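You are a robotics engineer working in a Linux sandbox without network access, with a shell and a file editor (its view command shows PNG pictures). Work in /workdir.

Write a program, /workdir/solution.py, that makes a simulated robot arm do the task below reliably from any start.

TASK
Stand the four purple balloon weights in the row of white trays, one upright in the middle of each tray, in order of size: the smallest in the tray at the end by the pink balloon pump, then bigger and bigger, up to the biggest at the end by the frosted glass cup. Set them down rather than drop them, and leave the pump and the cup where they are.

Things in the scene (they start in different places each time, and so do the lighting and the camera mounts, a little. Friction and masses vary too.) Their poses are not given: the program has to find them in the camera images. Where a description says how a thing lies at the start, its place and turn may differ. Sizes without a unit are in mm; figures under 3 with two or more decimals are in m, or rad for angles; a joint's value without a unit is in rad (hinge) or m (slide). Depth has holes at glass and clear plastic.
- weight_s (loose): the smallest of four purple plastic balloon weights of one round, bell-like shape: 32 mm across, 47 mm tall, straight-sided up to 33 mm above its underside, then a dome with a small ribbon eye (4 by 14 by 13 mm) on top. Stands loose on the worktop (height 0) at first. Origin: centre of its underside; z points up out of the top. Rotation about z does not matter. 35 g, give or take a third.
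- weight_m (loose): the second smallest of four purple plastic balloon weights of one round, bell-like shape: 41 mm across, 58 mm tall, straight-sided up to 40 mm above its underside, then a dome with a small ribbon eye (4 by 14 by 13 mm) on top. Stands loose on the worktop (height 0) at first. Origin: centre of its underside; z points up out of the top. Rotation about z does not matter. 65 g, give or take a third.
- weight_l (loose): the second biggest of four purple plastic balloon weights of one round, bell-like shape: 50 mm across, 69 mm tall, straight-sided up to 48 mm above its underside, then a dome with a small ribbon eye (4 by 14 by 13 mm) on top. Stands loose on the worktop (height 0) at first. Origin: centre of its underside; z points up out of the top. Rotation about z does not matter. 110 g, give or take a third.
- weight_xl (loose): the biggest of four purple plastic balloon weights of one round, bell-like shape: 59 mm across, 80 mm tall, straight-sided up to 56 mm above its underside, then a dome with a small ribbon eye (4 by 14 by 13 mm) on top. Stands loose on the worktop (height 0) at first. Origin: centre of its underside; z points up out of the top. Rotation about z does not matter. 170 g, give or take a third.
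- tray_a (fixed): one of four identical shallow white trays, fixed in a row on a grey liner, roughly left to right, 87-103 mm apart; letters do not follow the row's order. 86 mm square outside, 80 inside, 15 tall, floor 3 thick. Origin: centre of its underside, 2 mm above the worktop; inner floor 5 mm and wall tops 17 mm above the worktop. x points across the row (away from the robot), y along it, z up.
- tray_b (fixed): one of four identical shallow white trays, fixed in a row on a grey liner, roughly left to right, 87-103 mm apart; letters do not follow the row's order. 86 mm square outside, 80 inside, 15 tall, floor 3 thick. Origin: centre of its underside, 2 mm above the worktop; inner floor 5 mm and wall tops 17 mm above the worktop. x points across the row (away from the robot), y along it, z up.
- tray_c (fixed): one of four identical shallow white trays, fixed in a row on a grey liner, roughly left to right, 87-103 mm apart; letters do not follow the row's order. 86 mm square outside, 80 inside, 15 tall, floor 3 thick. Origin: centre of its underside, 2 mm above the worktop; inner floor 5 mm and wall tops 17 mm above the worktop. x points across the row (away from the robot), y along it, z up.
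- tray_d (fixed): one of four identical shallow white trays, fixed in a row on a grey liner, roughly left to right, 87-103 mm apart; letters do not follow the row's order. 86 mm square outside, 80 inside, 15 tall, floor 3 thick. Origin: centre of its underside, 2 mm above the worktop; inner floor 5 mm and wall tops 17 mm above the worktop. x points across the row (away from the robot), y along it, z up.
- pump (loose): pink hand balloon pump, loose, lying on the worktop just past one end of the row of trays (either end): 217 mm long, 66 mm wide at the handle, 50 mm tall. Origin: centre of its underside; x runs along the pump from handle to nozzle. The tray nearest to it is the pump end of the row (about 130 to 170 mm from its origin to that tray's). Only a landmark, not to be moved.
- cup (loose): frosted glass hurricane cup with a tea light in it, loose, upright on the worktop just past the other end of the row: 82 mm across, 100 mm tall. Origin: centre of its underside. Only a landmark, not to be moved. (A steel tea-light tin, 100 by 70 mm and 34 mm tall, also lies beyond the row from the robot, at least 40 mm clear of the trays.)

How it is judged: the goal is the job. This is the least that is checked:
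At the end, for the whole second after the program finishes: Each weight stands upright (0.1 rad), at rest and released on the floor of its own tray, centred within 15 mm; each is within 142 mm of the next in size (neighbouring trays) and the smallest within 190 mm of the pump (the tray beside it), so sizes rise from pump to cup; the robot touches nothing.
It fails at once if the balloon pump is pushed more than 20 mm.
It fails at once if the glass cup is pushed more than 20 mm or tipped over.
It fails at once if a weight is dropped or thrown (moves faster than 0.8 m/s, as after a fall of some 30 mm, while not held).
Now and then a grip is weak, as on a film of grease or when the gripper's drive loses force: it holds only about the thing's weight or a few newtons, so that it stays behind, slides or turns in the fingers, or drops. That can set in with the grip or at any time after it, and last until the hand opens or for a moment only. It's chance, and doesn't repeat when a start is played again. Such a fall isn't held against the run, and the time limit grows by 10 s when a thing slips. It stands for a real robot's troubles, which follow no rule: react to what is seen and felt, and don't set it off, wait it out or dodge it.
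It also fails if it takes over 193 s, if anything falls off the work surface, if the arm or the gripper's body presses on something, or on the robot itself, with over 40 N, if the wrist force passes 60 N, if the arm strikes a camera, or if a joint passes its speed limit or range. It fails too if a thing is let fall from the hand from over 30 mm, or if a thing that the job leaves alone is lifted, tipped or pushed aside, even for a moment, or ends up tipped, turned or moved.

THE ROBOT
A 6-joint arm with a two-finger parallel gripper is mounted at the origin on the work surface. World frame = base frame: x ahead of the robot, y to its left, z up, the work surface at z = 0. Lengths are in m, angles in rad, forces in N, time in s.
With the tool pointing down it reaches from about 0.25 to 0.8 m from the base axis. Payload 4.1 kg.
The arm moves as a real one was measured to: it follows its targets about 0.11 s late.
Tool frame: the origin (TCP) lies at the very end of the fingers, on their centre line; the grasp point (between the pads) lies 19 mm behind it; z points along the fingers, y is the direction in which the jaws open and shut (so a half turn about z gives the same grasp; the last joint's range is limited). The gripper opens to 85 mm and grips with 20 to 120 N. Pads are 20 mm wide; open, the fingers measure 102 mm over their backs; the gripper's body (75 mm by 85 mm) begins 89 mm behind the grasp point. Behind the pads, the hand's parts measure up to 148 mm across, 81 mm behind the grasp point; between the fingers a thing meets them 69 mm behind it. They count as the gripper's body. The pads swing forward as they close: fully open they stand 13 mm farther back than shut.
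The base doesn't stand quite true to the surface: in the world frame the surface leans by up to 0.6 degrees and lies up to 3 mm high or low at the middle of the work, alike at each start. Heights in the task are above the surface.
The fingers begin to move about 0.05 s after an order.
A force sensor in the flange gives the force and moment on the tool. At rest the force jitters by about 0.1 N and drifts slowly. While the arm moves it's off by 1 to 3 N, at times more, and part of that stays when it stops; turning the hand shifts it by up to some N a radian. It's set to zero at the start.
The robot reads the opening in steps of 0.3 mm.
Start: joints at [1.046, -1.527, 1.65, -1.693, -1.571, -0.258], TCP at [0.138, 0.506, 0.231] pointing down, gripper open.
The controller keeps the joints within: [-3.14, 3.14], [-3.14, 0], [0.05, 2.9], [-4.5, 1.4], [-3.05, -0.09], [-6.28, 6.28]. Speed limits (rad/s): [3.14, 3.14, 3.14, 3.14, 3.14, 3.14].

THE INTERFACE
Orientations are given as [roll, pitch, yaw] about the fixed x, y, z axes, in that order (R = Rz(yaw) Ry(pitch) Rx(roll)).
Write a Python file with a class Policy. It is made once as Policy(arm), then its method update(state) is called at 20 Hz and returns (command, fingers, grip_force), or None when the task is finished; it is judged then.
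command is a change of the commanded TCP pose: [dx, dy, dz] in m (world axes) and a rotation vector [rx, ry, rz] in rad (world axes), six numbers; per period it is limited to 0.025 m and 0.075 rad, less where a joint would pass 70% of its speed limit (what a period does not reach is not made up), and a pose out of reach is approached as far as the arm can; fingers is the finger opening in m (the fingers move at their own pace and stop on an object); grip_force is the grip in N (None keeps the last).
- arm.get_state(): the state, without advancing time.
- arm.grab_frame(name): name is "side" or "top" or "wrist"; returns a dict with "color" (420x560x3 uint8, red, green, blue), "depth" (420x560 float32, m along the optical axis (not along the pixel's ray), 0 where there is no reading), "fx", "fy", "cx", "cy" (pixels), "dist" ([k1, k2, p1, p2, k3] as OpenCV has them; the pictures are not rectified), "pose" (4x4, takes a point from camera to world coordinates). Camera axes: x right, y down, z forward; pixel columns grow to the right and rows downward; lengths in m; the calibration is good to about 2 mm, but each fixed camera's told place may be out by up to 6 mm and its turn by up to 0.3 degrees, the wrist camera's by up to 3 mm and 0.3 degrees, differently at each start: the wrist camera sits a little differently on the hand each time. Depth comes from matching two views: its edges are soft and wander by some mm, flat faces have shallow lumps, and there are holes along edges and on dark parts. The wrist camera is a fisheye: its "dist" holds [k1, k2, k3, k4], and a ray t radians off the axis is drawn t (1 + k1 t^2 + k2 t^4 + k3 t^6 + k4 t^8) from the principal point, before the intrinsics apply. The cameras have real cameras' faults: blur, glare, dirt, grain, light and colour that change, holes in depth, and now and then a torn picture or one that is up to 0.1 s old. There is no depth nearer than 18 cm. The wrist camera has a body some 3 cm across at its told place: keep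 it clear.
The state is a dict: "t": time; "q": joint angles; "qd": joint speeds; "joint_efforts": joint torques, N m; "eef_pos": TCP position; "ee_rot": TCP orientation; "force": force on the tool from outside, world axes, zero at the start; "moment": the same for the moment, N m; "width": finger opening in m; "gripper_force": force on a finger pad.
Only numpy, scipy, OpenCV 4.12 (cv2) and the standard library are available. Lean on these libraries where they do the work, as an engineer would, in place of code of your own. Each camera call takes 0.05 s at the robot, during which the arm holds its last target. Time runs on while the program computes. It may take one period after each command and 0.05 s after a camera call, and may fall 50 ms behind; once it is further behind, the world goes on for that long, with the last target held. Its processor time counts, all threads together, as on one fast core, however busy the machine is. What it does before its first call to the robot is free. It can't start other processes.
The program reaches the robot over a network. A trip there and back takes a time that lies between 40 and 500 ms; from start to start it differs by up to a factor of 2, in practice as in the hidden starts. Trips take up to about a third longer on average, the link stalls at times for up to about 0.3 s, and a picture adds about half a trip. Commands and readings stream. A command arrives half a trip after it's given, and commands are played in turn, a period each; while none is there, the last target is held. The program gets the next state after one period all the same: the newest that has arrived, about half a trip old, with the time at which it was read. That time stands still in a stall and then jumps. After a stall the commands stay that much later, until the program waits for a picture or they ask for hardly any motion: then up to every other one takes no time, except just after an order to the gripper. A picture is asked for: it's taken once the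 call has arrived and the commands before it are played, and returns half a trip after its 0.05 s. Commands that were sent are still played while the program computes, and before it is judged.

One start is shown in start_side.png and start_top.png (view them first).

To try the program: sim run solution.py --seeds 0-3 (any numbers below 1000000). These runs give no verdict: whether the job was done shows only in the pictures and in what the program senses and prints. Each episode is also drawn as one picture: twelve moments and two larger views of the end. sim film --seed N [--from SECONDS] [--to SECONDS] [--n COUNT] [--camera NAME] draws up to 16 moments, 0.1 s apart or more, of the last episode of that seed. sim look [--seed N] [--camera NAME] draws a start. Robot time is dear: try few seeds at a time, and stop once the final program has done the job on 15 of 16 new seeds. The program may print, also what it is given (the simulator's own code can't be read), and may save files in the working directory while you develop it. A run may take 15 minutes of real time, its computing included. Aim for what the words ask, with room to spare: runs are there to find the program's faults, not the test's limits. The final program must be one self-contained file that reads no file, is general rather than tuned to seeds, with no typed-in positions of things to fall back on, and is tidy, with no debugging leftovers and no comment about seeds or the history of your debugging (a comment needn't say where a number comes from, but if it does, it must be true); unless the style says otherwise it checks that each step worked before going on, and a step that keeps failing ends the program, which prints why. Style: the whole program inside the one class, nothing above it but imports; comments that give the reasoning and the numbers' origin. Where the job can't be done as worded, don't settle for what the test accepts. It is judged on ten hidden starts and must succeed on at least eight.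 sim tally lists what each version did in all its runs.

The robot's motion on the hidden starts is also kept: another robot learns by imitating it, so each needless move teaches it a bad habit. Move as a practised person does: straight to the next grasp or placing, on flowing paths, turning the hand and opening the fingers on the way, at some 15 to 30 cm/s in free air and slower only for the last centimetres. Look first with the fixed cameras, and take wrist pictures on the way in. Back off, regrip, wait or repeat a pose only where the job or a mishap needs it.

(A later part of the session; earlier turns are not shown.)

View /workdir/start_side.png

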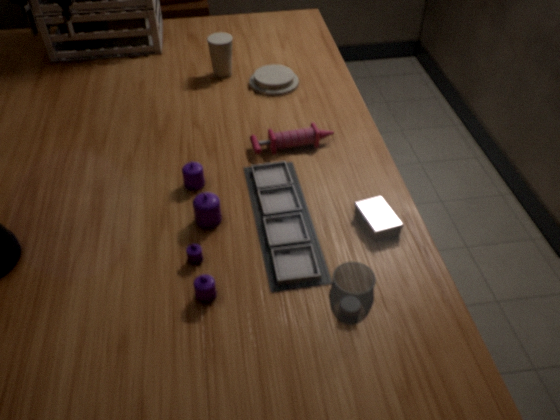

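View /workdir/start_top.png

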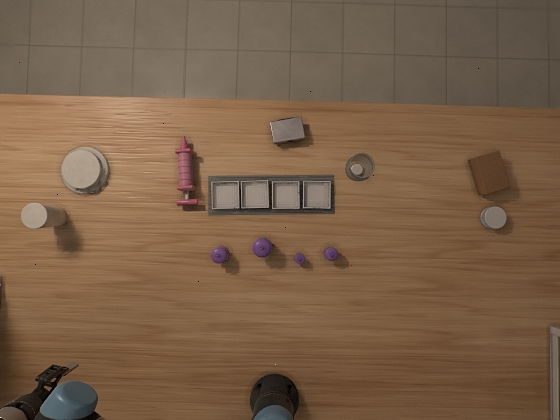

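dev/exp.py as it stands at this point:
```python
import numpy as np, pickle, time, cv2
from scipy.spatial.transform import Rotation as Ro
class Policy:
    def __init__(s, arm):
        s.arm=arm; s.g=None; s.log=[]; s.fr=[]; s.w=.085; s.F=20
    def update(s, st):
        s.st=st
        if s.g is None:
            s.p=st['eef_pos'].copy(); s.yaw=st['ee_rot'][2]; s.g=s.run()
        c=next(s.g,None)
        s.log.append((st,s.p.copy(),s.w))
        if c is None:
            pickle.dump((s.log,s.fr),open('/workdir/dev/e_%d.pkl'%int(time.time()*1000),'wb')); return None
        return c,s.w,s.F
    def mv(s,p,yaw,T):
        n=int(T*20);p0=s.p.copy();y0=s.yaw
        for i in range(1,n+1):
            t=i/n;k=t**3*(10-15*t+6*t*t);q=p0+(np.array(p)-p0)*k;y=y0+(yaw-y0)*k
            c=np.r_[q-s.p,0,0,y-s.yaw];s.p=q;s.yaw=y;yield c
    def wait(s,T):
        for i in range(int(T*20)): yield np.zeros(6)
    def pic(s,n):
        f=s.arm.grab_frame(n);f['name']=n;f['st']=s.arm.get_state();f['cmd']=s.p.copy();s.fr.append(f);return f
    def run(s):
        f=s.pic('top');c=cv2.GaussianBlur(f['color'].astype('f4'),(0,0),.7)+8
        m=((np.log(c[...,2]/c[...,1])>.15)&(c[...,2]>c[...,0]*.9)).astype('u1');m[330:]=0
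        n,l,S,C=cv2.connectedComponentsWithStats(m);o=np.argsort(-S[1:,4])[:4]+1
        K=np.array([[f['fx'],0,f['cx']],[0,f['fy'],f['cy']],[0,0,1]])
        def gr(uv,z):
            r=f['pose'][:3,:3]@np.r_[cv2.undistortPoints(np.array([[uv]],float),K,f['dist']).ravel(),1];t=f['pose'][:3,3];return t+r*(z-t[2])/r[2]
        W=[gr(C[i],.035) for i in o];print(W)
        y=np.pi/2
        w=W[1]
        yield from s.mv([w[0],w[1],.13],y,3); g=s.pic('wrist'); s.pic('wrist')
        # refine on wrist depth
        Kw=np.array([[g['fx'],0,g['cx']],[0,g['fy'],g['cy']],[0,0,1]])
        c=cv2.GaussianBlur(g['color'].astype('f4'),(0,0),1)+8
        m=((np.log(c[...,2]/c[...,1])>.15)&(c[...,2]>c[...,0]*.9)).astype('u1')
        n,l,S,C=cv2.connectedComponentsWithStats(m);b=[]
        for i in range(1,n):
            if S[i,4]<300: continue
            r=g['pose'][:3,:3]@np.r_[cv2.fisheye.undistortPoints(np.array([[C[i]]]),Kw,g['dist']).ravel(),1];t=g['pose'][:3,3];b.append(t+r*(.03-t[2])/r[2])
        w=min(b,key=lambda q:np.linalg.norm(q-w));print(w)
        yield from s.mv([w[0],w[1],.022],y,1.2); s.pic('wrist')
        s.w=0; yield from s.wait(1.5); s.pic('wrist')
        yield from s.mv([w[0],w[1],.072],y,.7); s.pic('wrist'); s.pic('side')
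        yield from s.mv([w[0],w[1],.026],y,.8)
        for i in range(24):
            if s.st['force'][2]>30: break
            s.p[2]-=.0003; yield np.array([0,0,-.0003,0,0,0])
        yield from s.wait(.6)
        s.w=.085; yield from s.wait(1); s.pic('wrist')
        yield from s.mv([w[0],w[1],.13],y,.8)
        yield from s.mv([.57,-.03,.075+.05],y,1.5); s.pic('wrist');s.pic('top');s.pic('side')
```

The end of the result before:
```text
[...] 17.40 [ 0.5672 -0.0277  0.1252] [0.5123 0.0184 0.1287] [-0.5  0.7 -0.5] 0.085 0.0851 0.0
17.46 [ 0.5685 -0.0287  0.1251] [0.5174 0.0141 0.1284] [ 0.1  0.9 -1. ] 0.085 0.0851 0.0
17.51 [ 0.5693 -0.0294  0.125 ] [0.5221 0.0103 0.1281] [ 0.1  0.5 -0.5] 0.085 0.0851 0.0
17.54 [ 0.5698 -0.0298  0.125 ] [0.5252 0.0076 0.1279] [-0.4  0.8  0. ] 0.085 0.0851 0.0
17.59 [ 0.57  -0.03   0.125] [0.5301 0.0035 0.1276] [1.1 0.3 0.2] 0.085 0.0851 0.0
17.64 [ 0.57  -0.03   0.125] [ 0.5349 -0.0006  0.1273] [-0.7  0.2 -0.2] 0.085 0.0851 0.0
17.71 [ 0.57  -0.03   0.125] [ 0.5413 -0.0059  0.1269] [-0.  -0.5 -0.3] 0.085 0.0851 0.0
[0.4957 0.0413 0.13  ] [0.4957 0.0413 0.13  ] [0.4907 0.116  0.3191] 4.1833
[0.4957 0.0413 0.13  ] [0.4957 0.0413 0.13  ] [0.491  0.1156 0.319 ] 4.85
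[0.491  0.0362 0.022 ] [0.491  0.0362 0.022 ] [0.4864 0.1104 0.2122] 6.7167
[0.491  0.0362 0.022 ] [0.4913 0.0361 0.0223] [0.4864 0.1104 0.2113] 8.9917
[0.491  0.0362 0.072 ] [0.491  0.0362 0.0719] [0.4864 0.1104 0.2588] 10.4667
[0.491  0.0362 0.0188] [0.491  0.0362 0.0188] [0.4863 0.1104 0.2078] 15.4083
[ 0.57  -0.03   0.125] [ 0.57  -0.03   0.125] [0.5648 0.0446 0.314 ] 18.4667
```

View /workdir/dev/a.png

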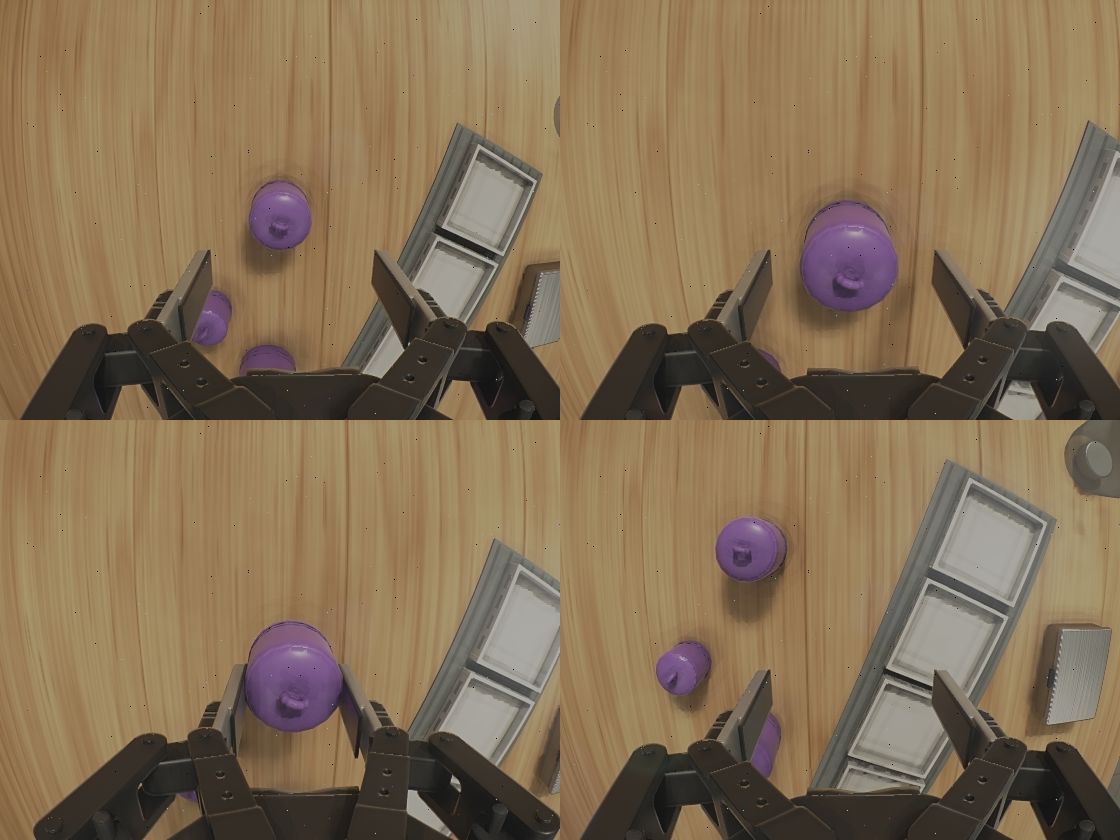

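```bash
cd /workdir; cat > dev/v4.py <<'E'
import pickle,glob,cv2,numpy as np
np.set_printoptions(precision=4,suppress=True,linewidth=170)
log,fr=pickle.load(open(glob.glob('dev/e_*.pkl')[0],'rb'))
def KK(f): return np.array([[f['fx'],0,f['cx']],[0,f['fy'],f['cy']],[0,0,1]])
def cloud(f,fish):
    v,u=np.mgrid[:420,:560]; p=np.stack([u,v],-1).reshape(-1,1,2).astype(float)
    n=(cv2.fisheye.undistortPoints if fish else cv2.undistortPoints)(p,KK(f),f['dist']).reshape(420,560,2)
    r=np.dstack([n,np.ones((420,560))])*f['depth'][...,None]
    return r@f['pose'][:3,:3].T+f['pose'][:3,3]
g=lambda x,lo,hi:cv2.applyColorMap((np.clip((x-lo)/(hi-lo),0,1)*255).astype('u1'),cv2.COLORMAP_TURBO)
ims=[]
for f in fr:
    if f['name']!='wrist':continue
    P=cloud(f,1);m=(f['depth']>0)&(abs(P[...,2])<.015);Q=P[m];A=np.c_[Q[:,:2]-[.49,.036],np.ones(len(Q))];k=np.ones(len(Q),bool)
    for i in range(8):
        c=np.linalg.lstsq(A[k],Q[k,2],rcond=None)[0];e=Q[:,2]-A@c;k=abs(e)<2.2*e[k].std()
    print(f['cmd'],c,e[k].std(),m.mean())
    h=P[...,2]-(P[...,0]-.49)*c[0]-(P[...,1]-.036)*c[1]-c[2]
    im=g(h,-.003,.007);im[f['depth']==0]=0;ims.append(im)
    if len(ims)==1:
        t=(h>.055)&(np.linalg.norm(P[...,:2]-[.49,.036],axis=-1)<.04)&(f['depth']>0);c0=P[t][:,:2].mean(0);r=np.linalg.norm(P[...,:2]-c0,axis=-1)
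        print(c0,[round(float(np.median(h[(r>a)&(r<a+.002)&(f['depth']>0)])*1000),1) for a in np.arange(0,.028,.002)])
def rect(f,z):
    s=.001;M=np.array([[0,-s,.75],[-s,0,.28],[0,0,z]]);M[:,2]-=f['pose'][:3,3];H=f['pose'][:3,:3].T@M
    fn=cv2.fisheye.initUndistortRectifyMap if f['name']=='wrist' else cv2.initUndistortRectifyMap
    a,b=fn(KK(f),f['dist'],np.linalg.inv(H),np.eye(3),(560,420),cv2.CV_32FC1)
    return cv2.remap(f['color'][...,::-1],a,b,cv2.INTER_CUBIC)
W=[f for f in fr if f['name']=='wrist']
def mag(f):
    c=cv2.GaussianBlur(f['color'].astype('f4'),(0,0),.8);R,G,B=np.median(c[::8,::8].reshape(-1,3),0);a=(G-B)/(R-B);print(f['name'],a)
    return g((a*c[...,0]+(1-a)*c[...,2]-c[...,1])/(c.mean(-1)+10),-.2,.8)
cv2.imwrite('dev/a.png',np.vstack([np.hstack([ims[0],ims[3],ims[6]]),np.hstack([rect(fr[0],.017),rect(W[0],.015),rect(W[6],.015)]),np.hstack([mag(fr[0]),mag(W[4]),mag(fr[-1])])]))
E
python3 dev/v4.py
```

View /workdir/dev/a.png

```text
[0.4957 0.0413 0.13  ] [-0.0055 -0.0125 -0.0035] 0.0006738650277712544 0.6763392857142857
[0.4883 0.039 ] [66.1, 60.6, 56.8, 56.3, 56.0, 55.5, 55.2, 54.7, 54.2, 53.4, 51.8, 45.7, 30.8, 0.8]
[0.4957 0.0413 0.13  ] [-0.0056 -0.0125 -0.0035] 0.0006774649351905583 0.6764625850340136
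[0.491  0.0362 0.022 ] [-0.0054 -0.0126 -0.0033] 0.0005909265089830112 0.6889498299319727
[0.491  0.0362 0.022 ] [-0.0057 -0.0124 -0.0034] 0.0005908107289568767 0.6919812925170068
[0.491  0.0362 0.072 ] [-0.0057 -0.0124 -0.0035] 0.0006280560561401714 0.6778656462585034
[0.491  0.0362 0.0188] [-0.0056 -0.0123 -0.0033] 0.0005920120139995194 0.6879889455782313
[ 0.57  -0.03   0.125] [-0.0056 -0.0121 -0.0038] 0.0006968523040065005 0.6400892857142857
top 0.5028529
wrist 0.5704146
side 0.38158143
```

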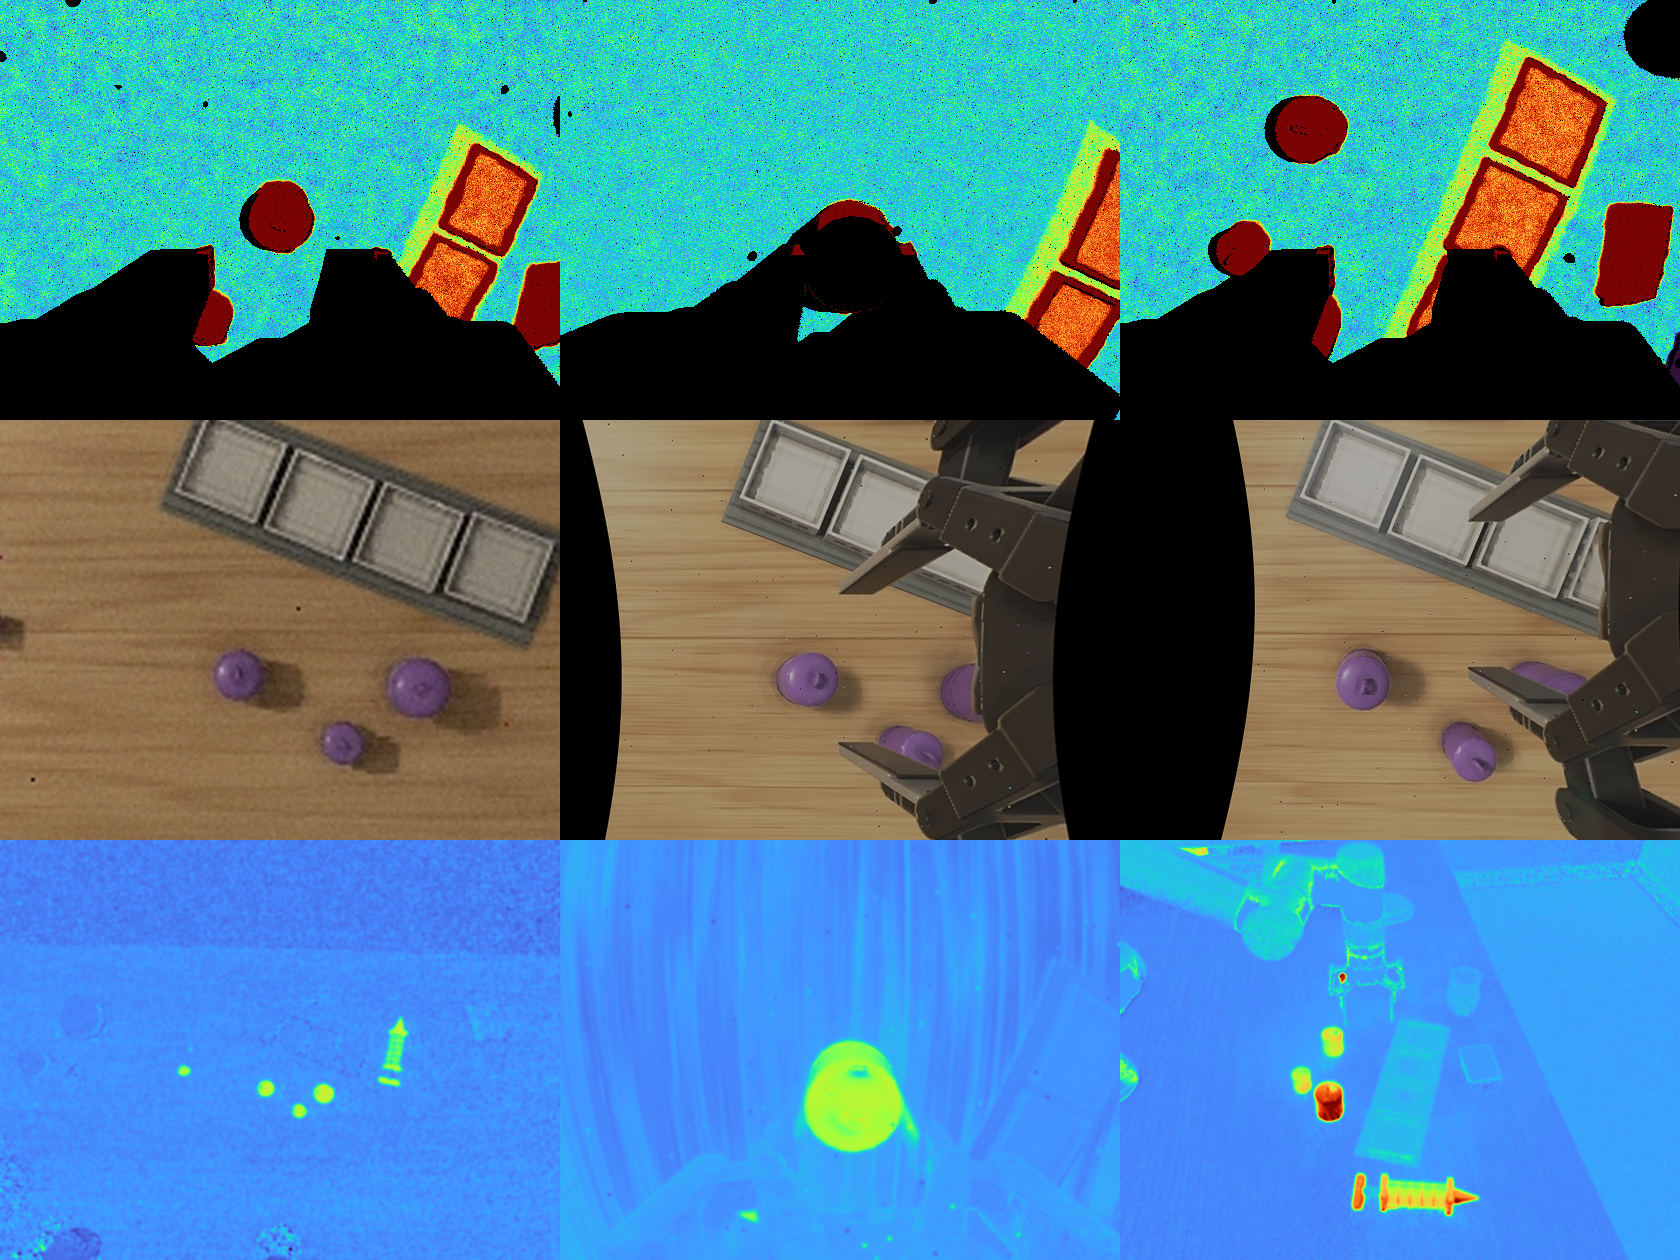

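```bash
cd /workdir; mv dev/e_*.pkl dev/first.pkl; python3 - <<'E'
s=open('dev/exp.py').read()
i=s.index("        s.w=0; yield")
s=s[:i]+'''        s.w=.044; yield from s.wait(1)
        for w_ in np.arange(.046,.0515,.0005):
            s.w=w_; yield from s.wait(.25)
        yield from s.wait(.6)
        for w_ in np.arange(.051,.044,-.001):
            s.w=w_; yield from s.wait(.25)
        yield from s.wait(.6)
'''
open('dev/exp2.py','w').write(s)
E
sim run dev/exp2.py --seeds 1; python3 - <<'E'
import pickle,glob
log,fr=pickle.load(open(glob.glob('/workdir/dev/e_*.pkl')[0],'rb'))
for st,p,w in log[84::2]: print('%.2f cmd %.4f  w %.4f F %.1f fz %.1f'%(st['t'],w,st['width'],st['gripper_force'],st['force'][2]))
E
```

```text
seed 1: ran (14.0 s)
  peaks (forces smoothed over 0.04 s; joint_speed as a share of its limit): {'wrist_N': 6.94, 'joint_speed': 0.46}
  printed:
    [array([0.44990071, 0.24862684, 0.035     ]), array([ 0.43850607, -0.11377719,  0.035     ]), array([ 0.41984165, -0.23629182,  0.035     ]), array([0.44001393, 0.10032757, 0.035     ])]
    [ 0.44088705 -0.12537942  0.03      ]
seed 1 drawn, picture: /workdir/pics/film_9_1.png
1 run
5.30 cmd 0.0440  w 0.0851 F 0.0 fz 0.5
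5.83 cmd 0.0440  w 0.0851 F 0.0 fz 0.8
5.94 cmd 0.0440  w 0.0851 F 0.0 fz 0.8
6.03 cmd 0.0440  w 0.0851 F 0.0 fz 0.7
6.13 cmd 0.0440  w 0.0753 F 0.0 fz 0.5
6.23 cmd 0.0440  w 0.0604 F 0.0 fz 0.2
6.33 cmd 0.0440  w 0.0483 F 20.6 fz 8.9
6.43 cmd 0.0440  w 0.0483 F 20.7 fz 5.6
6.54 cmd 0.0440  w 0.0483 F 20.7 fz 5.4
6.63 cmd 0.0440  w 0.0483 F 20.7 fz 5.3
6.74 cmd 0.0460  w 0.0483 F 20.7 fz 5.4
6.84 cmd 0.0460  w 0.0483 F 20.7 fz 5.4
6.92 cmd 0.0460  w 0.0483 F 20.7 fz 5.4
7.04 cmd 0.0465  w 0.0483 F 20.7 fz 5.4
7.14 cmd 0.0465  w 0.0483 F 20.7 fz 5.4
7.24 cmd 0.0470  w 0.0483 F 20.7 fz 5.2
7.33 cmd 0.0470  w 0.0483 F 20.7 fz 5.3
7.42 cmd 0.0470  w 0.0483 F 20.7 fz 5.3
7.54 cmd 0.0475  w 0.0483 F 20.7 fz 5.3
7.64 cmd 0.0475  w 0.0483 F 20.7 fz 5.4
7.72 cmd 0.0480  w 0.0483 F 20.7 fz 5.2
7.84 cmd 0.0480  w 0.0483 F 20.7 fz 5.4
7.94 cmd 0.0480  w 0.0483 F 20.7 fz 5.4
8.04 cmd 0.0485  w 0.0483 F 20.7 fz 5.6
8.14 cmd 0.0485  w 0.0483 F 20.7 fz 5.5
8.23 cmd 0.0490  w 0.0483 F 20.7 fz 5.3
8.32 cmd 0.0490  w 0.0483 F 18.3 fz 2.4
8.42 cmd 0.0490  w 0.0486 F 15.3 fz 3.7
8.52 cmd 0.0495  w 0.0486 F 15.3 fz 3.9
8.61 cmd 0.0495  w 0.0491 F 7.9 fz 1.9
8.74 cmd 0.0500  w 0.0491 F 7.7 fz 2.0
8.84 cmd 0.0500  w 0.0493 F 1.9 fz 0.0
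8.93 cmd 0.0500  w 0.0496 F 1.5 fz 0.9
9.03 cmd 0.0505  w 0.0496 F 1.5 fz 0.8
9.13 cmd 0.0505  w 0.0501 F 0.0 fz 0.6
9.23 cmd 0.0510  w 0.0501 F 0.0 fz 0.8
9.32 cmd 0.0510  w 0.0504 F 0.0 fz 0.9
9.44 cmd 0.0510  w 0.0504 F 0.0 fz 0.7
9.54 cmd 0.0510  w 0.0504 F 0.0 fz 0.6
9.63 cmd 0.0510  w 0.0509 F 0.0 fz 0.5
9.74 cmd 0.0510  w 0.0509 F 0.0 fz 1.3
9.83 cmd 0.0510  w 0.0509 F 0.0 fz 0.8
9.94 cmd 0.0510  w 0.0509 F 0.0 fz 0.8
10.03 cmd 0.0510  w 0.0509 F 0.0 fz 0.8
10.10 cmd 0.0510  w 0.0509 F 0.0 fz 0.6
10.22 cmd 0.0510  w 0.0509 F 0.0 fz 0.5
10.29 cmd 0.0500  w 0.0509 F 0.0 fz 0.7
10.43 cmd 0.0500  w 0.0509 F 0.0 fz 1.1
10.54 cmd 0.0500  w 0.0509 F 0.0 fz 0.9
10.64 cmd 0.0490  w 0.0509 F 0.0 fz 0.9
10.74 cmd 0.0490  w 0.0501 F 0.0 fz 0.9
10.82 cmd 0.0480  w 0.0501 F 0.0 fz 0.6
10.93 cmd 0.0480  w 0.0493 F 4.8 fz 6.7
11.03 cmd 0.0480  w 0.0491 F 6.3 fz 3.5
11.13 cmd 0.0470  w 0.0491 F 6.3 fz 3.7
11.23 cmd 0.0470  w 0.0483 F 18.6 fz 7.1
11.32 cmd 0.0460  w 0.0483 F 18.6 fz 7.0
11.43 cmd 0.0460  w 0.0483 F 19.5 fz 7.4
11.52 cmd 0.0460  w 0.0483 F 19.5 fz 7.4
11.62 cmd 0.0450  w 0.0483 F 19.5 fz 7.1
11.73 cmd 0.0450  w 0.0483 F 19.5 fz 7.0
11.84 cmd 0.0450  w 0.0483 F 19.5 fz 7.3
11.93 cmd 0.0450  w 0.0483 F 19.5 fz 7.2
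12.04 cmd 0.0450  w 0.0483 F 19.5 fz 7.3
12.09 cmd 0.0450  w 0.0483 F 19.5 fz 7.3
12.23 cmd 0.0450  w 0.0483 F 19.5 fz 7.2
12.34 cmd 0.0450  w 0.0483 F 19.5 fz 7.0
12.43 cmd 0.0450  w 0.0483 F 19.5 fz 7.2
```

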